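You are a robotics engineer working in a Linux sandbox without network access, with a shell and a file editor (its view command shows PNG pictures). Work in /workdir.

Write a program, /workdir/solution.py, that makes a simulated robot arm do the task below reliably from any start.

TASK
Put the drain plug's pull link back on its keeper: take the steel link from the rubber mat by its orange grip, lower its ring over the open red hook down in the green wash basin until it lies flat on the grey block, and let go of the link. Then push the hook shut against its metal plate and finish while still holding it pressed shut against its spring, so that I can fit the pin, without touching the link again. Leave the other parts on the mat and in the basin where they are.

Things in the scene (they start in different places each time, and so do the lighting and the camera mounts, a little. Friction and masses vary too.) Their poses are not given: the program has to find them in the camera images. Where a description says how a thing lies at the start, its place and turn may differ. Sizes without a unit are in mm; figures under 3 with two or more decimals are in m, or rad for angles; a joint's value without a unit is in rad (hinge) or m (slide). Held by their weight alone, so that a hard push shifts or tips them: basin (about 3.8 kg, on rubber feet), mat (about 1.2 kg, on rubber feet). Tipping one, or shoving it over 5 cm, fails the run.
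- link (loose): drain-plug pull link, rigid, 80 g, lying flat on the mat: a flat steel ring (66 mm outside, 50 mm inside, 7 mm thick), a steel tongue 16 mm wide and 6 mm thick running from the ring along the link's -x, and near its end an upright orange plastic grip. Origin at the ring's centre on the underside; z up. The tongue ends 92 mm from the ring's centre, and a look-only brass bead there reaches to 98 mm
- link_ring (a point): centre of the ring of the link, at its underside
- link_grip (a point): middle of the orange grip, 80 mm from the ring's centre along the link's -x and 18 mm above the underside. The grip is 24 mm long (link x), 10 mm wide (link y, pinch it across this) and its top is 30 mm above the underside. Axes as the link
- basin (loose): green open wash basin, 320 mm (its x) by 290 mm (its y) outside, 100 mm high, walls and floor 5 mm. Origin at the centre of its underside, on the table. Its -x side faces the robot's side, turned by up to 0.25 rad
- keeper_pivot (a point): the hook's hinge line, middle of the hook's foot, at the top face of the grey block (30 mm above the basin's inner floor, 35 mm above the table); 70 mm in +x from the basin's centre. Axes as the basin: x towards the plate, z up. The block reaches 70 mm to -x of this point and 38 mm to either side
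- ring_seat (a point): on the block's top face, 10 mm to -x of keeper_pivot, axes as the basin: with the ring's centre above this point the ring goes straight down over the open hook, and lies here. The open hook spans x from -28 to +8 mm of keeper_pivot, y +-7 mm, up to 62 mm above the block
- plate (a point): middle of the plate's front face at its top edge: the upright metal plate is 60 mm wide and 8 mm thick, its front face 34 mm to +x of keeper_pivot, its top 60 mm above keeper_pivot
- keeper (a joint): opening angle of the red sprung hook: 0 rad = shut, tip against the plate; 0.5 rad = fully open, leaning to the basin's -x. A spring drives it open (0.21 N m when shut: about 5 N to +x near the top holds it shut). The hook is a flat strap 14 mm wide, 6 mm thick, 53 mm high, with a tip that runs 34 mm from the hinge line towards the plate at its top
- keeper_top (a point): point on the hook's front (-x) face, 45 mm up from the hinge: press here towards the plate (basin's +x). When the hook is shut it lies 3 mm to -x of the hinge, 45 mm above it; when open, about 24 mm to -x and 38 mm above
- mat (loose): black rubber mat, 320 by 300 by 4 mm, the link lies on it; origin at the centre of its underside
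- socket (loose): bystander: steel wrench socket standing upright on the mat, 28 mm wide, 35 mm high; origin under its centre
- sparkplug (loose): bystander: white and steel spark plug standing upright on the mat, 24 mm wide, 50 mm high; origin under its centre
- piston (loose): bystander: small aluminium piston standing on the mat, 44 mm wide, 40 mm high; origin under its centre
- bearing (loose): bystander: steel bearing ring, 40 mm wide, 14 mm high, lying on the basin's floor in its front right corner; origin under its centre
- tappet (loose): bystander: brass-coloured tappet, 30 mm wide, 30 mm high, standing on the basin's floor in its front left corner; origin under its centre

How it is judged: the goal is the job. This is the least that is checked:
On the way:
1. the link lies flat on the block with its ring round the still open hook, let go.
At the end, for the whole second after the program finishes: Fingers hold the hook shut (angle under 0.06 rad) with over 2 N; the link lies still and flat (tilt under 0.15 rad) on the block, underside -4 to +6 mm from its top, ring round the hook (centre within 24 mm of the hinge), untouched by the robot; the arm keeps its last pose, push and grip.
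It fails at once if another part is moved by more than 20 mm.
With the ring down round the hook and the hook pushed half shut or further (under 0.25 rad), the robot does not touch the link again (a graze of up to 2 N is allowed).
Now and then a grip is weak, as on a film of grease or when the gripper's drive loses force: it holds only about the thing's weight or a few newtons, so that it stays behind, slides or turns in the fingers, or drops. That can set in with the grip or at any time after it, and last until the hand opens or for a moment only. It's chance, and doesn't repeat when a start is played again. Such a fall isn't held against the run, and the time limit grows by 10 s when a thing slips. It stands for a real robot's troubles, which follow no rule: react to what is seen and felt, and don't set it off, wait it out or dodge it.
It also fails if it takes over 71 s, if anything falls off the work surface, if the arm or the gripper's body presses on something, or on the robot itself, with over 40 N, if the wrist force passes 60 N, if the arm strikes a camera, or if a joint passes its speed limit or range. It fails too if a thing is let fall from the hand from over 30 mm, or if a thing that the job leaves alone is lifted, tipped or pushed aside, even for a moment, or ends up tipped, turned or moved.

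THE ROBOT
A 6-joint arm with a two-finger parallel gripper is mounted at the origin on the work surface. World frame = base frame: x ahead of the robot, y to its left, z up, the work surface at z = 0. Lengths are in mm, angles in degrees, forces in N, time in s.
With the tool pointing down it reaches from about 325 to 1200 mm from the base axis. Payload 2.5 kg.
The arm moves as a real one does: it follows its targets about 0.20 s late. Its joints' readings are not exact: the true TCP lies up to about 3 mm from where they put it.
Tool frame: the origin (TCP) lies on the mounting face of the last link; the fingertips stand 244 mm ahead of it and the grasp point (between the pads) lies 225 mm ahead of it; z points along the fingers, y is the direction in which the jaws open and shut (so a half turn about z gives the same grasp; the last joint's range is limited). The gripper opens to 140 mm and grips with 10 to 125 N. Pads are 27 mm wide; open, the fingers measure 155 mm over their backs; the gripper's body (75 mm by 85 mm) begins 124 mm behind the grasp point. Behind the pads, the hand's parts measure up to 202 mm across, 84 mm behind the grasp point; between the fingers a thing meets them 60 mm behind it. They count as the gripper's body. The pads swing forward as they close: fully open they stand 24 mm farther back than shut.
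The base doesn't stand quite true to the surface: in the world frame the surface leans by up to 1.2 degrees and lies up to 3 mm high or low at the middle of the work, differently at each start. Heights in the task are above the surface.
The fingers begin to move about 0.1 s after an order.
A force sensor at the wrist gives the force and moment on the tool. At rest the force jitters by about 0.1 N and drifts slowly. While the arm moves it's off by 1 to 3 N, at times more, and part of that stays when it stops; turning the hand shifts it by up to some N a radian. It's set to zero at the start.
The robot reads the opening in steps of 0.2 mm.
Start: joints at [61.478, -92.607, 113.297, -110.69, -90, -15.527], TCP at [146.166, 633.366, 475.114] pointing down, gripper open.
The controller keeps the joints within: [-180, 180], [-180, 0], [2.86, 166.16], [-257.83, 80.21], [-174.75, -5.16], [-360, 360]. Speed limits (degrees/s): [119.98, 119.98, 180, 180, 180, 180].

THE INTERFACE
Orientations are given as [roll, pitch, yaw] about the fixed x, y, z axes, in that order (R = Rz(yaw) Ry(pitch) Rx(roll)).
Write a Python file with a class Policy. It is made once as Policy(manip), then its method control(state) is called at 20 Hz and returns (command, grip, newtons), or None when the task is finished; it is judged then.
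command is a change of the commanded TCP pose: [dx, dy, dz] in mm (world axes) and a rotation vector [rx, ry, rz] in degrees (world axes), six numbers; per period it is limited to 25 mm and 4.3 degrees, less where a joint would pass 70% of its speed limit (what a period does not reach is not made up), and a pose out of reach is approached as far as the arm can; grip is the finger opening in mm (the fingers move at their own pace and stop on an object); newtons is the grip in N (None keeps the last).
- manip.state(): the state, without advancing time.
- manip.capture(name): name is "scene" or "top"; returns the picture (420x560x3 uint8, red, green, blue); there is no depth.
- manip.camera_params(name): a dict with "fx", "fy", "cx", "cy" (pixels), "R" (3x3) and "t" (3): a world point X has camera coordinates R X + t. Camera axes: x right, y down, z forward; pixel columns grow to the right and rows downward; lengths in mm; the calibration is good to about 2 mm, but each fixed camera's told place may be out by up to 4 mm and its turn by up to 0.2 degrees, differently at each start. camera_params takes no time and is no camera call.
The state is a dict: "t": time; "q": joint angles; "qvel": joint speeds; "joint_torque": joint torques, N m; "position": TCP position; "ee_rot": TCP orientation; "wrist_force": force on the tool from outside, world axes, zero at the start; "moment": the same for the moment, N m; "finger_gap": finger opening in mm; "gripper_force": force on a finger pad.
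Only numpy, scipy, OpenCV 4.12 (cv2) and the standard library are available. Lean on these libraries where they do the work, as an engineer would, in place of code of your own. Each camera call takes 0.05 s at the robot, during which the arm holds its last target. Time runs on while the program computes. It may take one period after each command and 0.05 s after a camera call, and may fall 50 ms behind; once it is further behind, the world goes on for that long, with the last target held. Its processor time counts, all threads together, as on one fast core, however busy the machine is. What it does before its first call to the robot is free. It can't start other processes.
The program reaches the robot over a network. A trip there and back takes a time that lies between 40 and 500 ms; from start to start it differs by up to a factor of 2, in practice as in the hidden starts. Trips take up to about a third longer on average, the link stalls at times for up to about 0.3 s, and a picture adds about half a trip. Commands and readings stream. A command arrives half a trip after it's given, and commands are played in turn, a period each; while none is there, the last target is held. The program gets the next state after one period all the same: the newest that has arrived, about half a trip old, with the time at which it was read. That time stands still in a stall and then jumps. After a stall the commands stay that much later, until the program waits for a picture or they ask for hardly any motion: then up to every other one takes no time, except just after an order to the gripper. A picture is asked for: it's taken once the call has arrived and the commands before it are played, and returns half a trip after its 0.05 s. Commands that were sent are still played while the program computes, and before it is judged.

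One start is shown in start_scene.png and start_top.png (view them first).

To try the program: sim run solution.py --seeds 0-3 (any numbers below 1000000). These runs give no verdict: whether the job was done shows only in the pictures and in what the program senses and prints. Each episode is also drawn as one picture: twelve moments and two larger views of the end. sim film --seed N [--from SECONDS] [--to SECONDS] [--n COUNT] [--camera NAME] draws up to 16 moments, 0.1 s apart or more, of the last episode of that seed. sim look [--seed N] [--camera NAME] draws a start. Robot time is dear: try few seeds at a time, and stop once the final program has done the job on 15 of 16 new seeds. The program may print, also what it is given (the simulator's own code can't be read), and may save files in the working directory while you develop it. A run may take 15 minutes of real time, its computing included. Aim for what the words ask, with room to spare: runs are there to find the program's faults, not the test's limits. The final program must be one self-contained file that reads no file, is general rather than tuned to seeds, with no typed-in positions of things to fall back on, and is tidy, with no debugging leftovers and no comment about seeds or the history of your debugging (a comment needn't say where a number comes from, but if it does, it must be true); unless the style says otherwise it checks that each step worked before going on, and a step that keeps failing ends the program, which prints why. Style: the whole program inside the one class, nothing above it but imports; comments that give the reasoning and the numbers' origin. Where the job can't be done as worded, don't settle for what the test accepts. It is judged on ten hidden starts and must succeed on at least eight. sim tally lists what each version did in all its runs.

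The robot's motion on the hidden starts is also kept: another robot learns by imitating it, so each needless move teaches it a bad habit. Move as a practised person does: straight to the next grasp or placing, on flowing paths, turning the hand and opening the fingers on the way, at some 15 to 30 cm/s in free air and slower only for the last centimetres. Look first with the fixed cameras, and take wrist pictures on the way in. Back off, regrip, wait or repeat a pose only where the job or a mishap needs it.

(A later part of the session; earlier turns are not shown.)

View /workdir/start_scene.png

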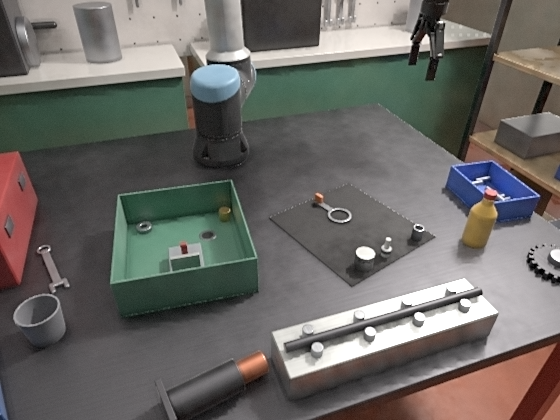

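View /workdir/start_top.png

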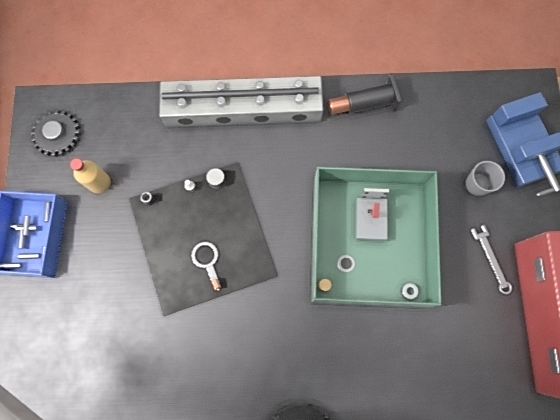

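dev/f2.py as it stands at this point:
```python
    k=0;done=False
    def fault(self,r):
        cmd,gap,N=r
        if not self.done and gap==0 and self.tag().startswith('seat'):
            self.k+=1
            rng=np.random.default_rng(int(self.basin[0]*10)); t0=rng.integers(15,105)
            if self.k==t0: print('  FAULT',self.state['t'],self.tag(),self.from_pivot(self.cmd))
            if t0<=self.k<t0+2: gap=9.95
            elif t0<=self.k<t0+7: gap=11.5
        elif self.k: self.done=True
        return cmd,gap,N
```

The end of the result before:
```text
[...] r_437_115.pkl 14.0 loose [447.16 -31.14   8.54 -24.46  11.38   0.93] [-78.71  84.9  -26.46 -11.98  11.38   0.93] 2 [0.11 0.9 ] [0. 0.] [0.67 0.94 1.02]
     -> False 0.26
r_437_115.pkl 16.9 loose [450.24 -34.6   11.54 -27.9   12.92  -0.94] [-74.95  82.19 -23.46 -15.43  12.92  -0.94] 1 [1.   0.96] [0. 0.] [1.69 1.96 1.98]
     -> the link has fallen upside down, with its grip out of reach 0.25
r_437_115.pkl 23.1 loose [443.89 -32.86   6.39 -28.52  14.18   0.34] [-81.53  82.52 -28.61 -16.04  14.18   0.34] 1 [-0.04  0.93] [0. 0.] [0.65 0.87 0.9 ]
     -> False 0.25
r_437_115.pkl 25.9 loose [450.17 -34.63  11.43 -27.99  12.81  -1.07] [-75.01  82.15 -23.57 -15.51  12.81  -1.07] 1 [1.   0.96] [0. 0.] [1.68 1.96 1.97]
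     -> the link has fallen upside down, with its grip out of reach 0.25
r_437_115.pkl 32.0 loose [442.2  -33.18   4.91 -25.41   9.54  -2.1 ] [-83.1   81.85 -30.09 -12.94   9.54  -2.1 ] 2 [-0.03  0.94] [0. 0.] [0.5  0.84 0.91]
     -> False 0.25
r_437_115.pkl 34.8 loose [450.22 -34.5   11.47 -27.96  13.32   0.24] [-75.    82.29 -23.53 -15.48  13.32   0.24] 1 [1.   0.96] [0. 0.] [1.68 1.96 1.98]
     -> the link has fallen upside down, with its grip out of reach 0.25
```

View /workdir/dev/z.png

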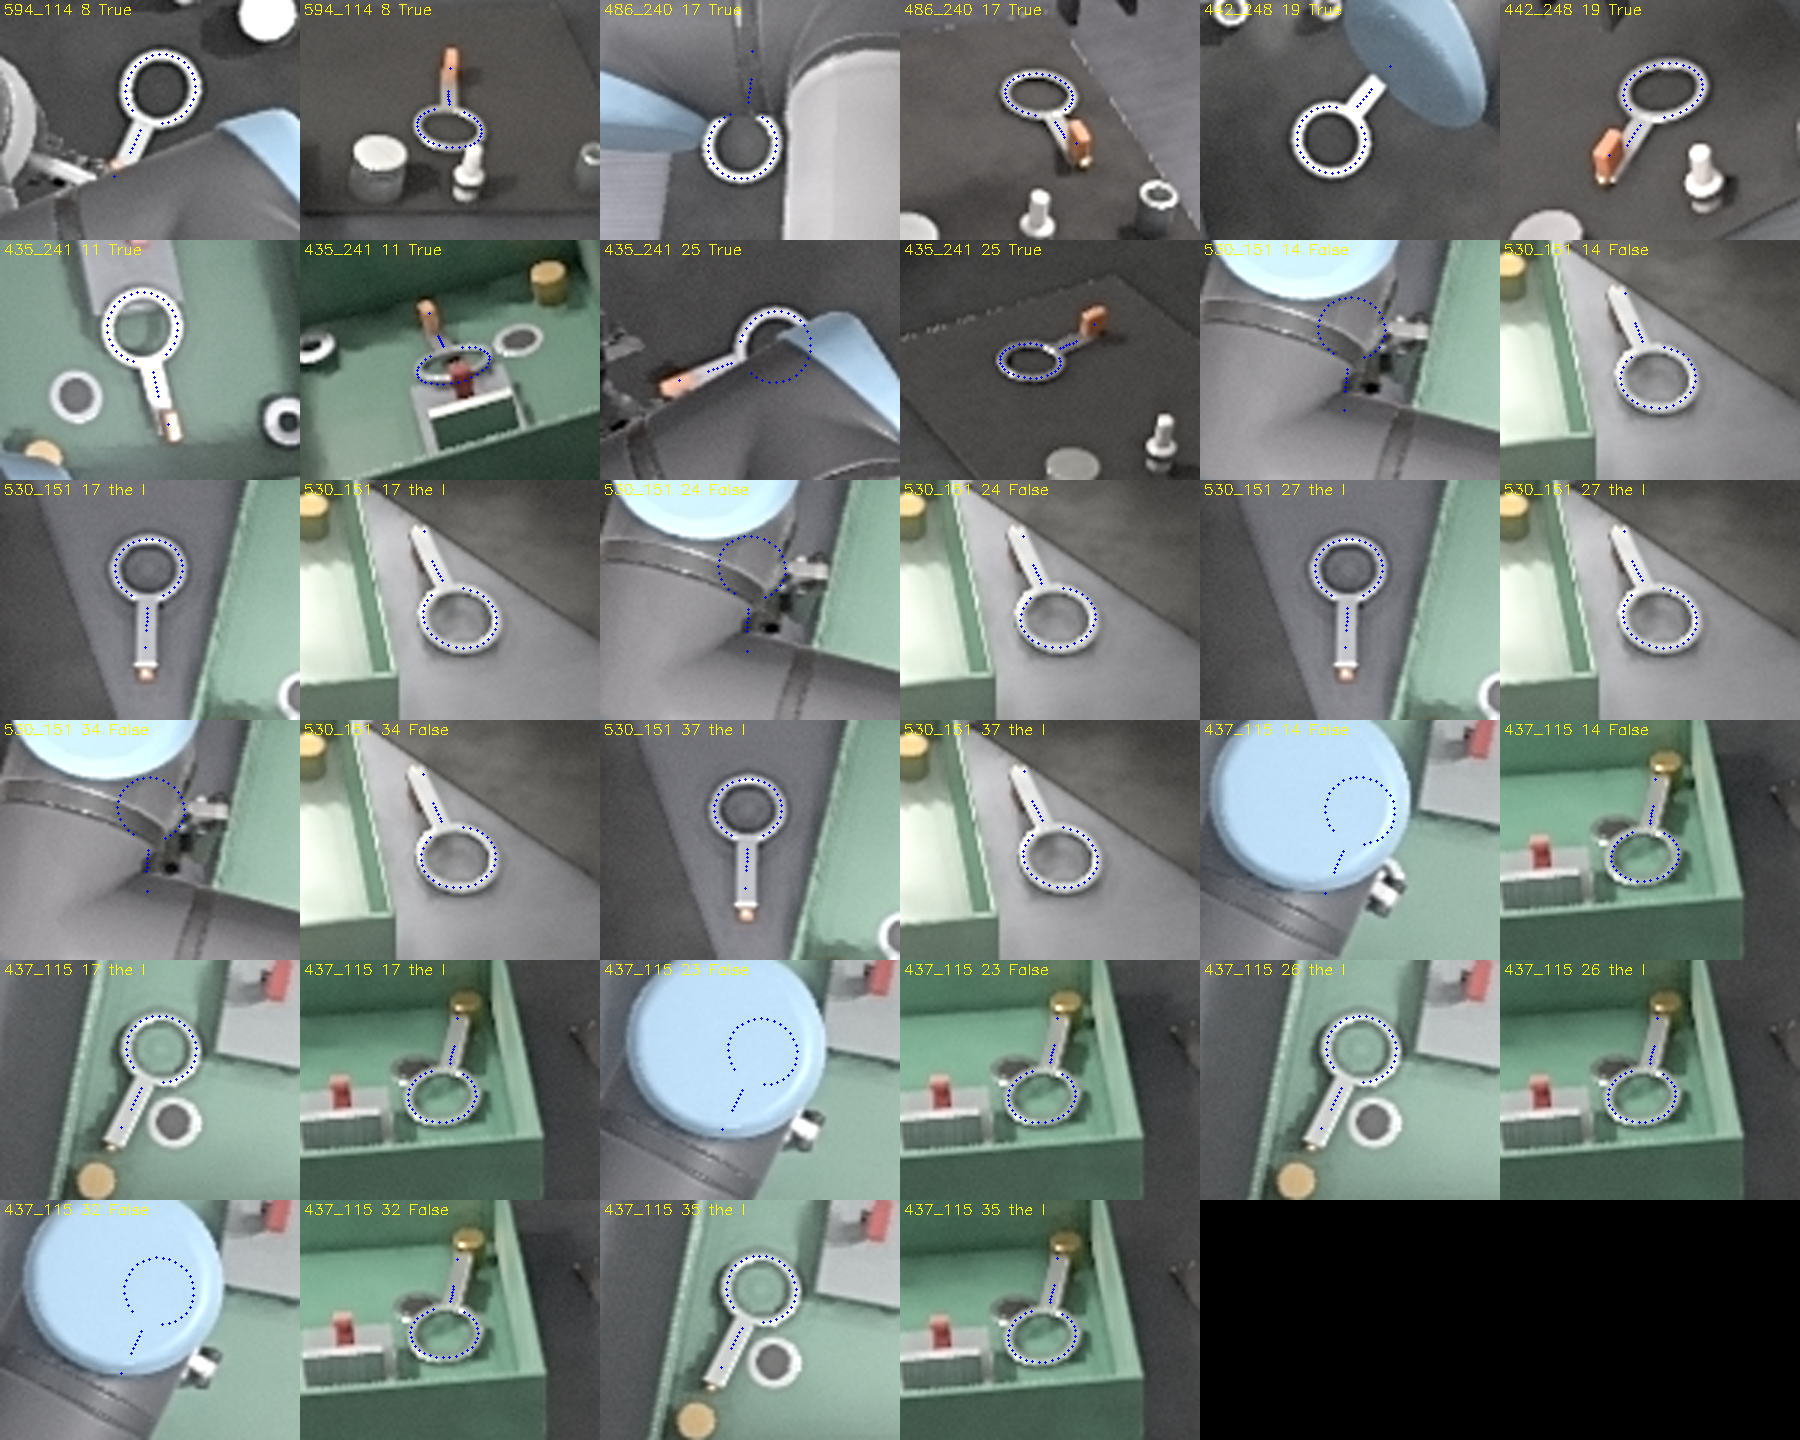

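```bash
cd /workdir; rm dev/r_*; python3 dev/mk.py dev/f2.py; sim run dev/dbg.py --seeds 17-17 | grep -v drawn; sed -e "s/startswith('seat')/startswith('seat\/thread')/; s/integers(15,105)/integers(1,26)/" dev/f2.py > dev/f3.py;  python3 dev/mk.py dev/f3.py; sim run dev/dbg.py --seeds 22-26 | grep -v drawn; OMP_NUM_THREADS=1 python3 dev/off2.py loose dev/q_*.pkl >/dev/null
```

View /workdir/dev/z.png

```text
seed 17: ran (26.12 s, 0.38 s of it while the program computed)
  peaks (forces smoothed over 0.04 s; joint_speed as a share of its limit): {'wrist_N': 22.2, 'joint_speed': 0.31}
  printed:
      FAULT 7.3 seat/carry/glide [   1.88 -218.37  170.     89.9     0.      0.  ]
    The link slipped or caught on its way.
      8.9 loose [546.07 -16.04   3.41 -83.23  -0.7    0.06] [  -3.79 -238.48  -31.59  -79.49   -0.7     0.06] 0 [0.97 1.  ] [0.67 1.  ] [2.47 2.48 2.53]
      15.0 held [0. 3. 0. 0. 0. 0.] [ 3.24  0.87  0.28  0.63 -1.48  0.01] [0.15 1.  ]
      19.0 home 0.7777777777777778
    The link is on its keeper and the hook is held shut: fit the pin.
      end 24.5667 dev/r_495_226.pkl F [-10.53  -0.33   7.54] touch -36.593972881344484 at [-11.39   0.03  33.69]
1 run
seed 22: stopped at 18.57 s: the arm or the gripper's body pressed on something with over 40 N (18.57 s, 0.7 s of it while the program computed)
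  peaks (forces smoothed over 0.04 s; joint_speed as a share of its limit): {'wrist_N': 8.88, 'joint_speed': 0.5}
  printed:
      8.3 held [-3.  3. -3.  0.  0.  0.] [-2.83  2.7  -0.94  0.79  1.   -0.14] [0.75 0.97]
      FAULT 9.4083 seat/thread/lower/glide [-87.07  -0.86 141.54 179.75   0.32  -0.05]
    The link caught or slipped on its way down.
    The link has left its place in the fingers.
      11.9 loose [ 503.92 -266.18   40.11    2.61   -1.8   -12.03] [  2.51 -11.57   5.11  -1.69  -1.8  -12.03] 2 [0.24 0.37] [0.   0.78] [0.36 0.53 0.84]
      15.1 loose [ 458.63 -254.38   64.82   18.4   -36.86  -38.3 ] [-41.77   3.59  29.82  14.09 -36.86 -38.3 ] 2 [0.42 0.3 ] [1.   0.56] [0.15 0.99 1.18]
seed 23: ran (40.1 s, 1.09 s of it while the program computed)
  peaks (forces smoothed over 0.04 s; joint_speed as a share of its limit): {'wrist_N': 23.86, 'joint_speed': 0.34}
  printed:
    The link slipped or caught on its way.
      9.7 loose [ 534.41 -198.67    4.12  -69.11   -0.13    0.04] [  24.12 -479.27  -30.88  -57.93   -0.13    0.04] 0 [-0.06  1.  ] [0. 1.] [1.24 1.24 1.33]
      FAULT 15.2 seat/thread/settle/pause [ -88.    0.  164. -180.    0.    0.]
      15.8 held [  0.   6.  -3.   0. -20.   0.] [ -2.1    2.55   1.59   0.78 -16.06   0.34] [-0.02  0.07]
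    The link has left its place in the fingers.
      17.4 loose [597.36 273.02  48.72 -82.06  -3.18 -31.18] [ -5.62  -4.32  13.72 -70.88  -3.18 -31.18] 2 [0.18 0.44] [0. 0.] [0.18 0.57 0.62]
      21.1 loose [541.26 282.7   32.6  -17.62 -16.43   4.27] [-62.53  -5.71  -2.4   -6.43 -16.43   4.27] 2 [0.95 0.27] [1. 1.] [1.43 1.6  1.83]
      27.5 held [ 6. -3.  0.  0. -4.  0.] [ 4.17 -1.41  0.55 -0.76 -3.33 -0.1 ] [-0.01  0.92]
      32.1 home 1.0
    The link is on its keeper and the hook is held shut: fit the pin.
      end 38.4917 dev/r_535_289.pkl F [-12.14   1.85   7.56] touch -38.788381295939246 at [-12.99   0.04  33.79]
seed 24: ran (52.48 s, 1.46 s of it while the program computed)
  peaks (forces smoothed over 0.04 s; joint_speed as a share of its limit): {'wrist_N': 46.33, 'joint_speed': 0.54}
  printed:
      7.9 held [-3.  6.  0.  0.  0.  0.] [-2.87  6.02 -0.34  0.92  0.09 -0.15] [0.69 1.  ]
      FAULT 8.8417 seat/thread/lower/glide [-87.75  -0.54 157.6  179.92   0.01  -0.01]
    The link caught or slipped on its way down.
    The link has left its place in the fingers.
      10.9 loose [ 528.78 -262.75   34.52  -49.17   -2.13    3.22] [ -2.44  -8.38  -0.48 -49.44  -2.13   3.22] 2 [0.11 0.63] [0. 0.] [0.45 0.53 0.74]
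      14.1 loose [ 443.74 -244.36   28.14   15.55  -15.46   -3.02] [-87.39  10.4   -6.86  15.28 -15.46  -3.02] 2 [0.99 0.71] [1. 1.] [1.   2.18 2.3 ]
    The link slipped or caught on its way.
      21.4 loose [ 443.11 -240.73   19.9    13.8    -5.48   -6.57] [-88.01  14.04 -15.1   13.53  -5.48  -6.57] 2 [0.97 0.22] [0.   0.89] [0.68 1.01 1.12]
      26.0 held [-6.  6. -6.  0. -8.  0.] [-2.7   5.6  -1.91  1.02 -7.48  0.06] [0.61 0.83]
    The link has left its place in the fingers.
      33.2 loose [ 416.77  171.59    1.06 -135.     -0.02    0.07] [-112.43  426.47  -33.94 -135.27   -0.02    0.07] 0 [-0.02  1.  ] [0. 1.] [1.28 1.28 1.32]
      39.7 held [-6.  6.  0.  0.  0.  0.] [-4.65  6.25  1.04  0.48 -0.59  0.32] [0.68 0.99]
      45.5 home 1.0
    The link is on its keeper and the hook is held shut: fit the pin.
      end 50.925 dev/r_461_254.pkl F [-12.2    0.2    9.09] touch -37.301841898816974 at [-11.86  -0.1   33.92]
seed 25: ran (34.22 s, 0.88 s of it while the program computed)
  peaks (forces smoothed over 0.04 s; joint_speed as a share of its limit): {'wrist_N': 25.21, 'joint_speed': 0.48}
  printed:
      FAULT 9.975 seat/thread/settle/pause [-88.  -0. 164. 180.   0.   0.]
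      10.1 held [ 0.  0. -6.  0.  8.  0.] [-2.04  1.63 -1.21 -0.95  8.74  0.15] [ 0.76 -0.09]
    The link has left its place in the fingers.
      12.0 loose [687.32 467.04  52.3  -51.79  43.01  18.97] [136.27 202.7   17.3  -47.93  43.01  18.97] 2 [-0.    0.57] [0.89 0.56] [-0.03  0.84  0.99]
      15.4 loose [427.54 274.47   4.66  -0.62   0.08  -0.11] [-109.96   -6.93  -30.34    3.24    0.08   -0.11] 0 [1.   0.35] [1. 1.] [1.95 1.94 2.  ]
      21.7 held [-3.  0. -3.  0.  0.  0.] [ 0.52 -0.74 -0.47 -0.51  0.56  0.31] [0.74 0.75]
      27.1 home 1.0
    The link is on its keeper and the hook is held shut: fit the pin.
      end 32.6417 dev/r_467_278.pkl F [-11.01   0.22   8.37] touch -37.89644040412287 at [-12.65   0.03  33.75]
seed 26: ran (30.97 s, 0.8 s of it while the program computed)
  peaks (forces smoothed over 0.04 s; joint_speed as a share of its limit): {'wrist_N': 22.37, 'joint_speed': 0.43}
  printed:
      FAULT 7.6083 seat/thread/settle/pause [-88.  -0. 164.   0.   0.   0.]
      8.0 held [-3.  6.  3.  0.  4.  0.] [-2.72  6.04  0.1   0.23  3.83 -0.06] [ 0.22 -0.01]
    The link has left its place in the fingers.
      9.6 loose [522.47 231.1   37.98 -59.06  -3.12 -14.53] [ -0.43  -1.33   2.98 -65.11  -3.12 -14.53] 2 [0.26 0.39] [0. 0.] [0.27 0.43 0.65]
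      12.7 loose [451.5  232.04  40.9    2.71 -23.33  19.09] [-70.91   7.09   5.9   -3.34 -23.33  19.09] 2 [1.   0.52] [0.89 0.89] [0.63 1.87 2.05]
      18.6 held [0. 6. 0. 0. 0. 0.] [ 0.04  1.98 -0.2   0.16 -1.34  0.27] [-0.13  0.99]
      23.3 home 0.7777777777777778
    The link is on its keeper and the hook is held shut: fit the pin.
      end 29.4917 dev/r_453_225.pkl F [-10.31  -1.48   7.81] touch -38.38089624901204 at [-11.96   0.04  33.69]
5 run
```

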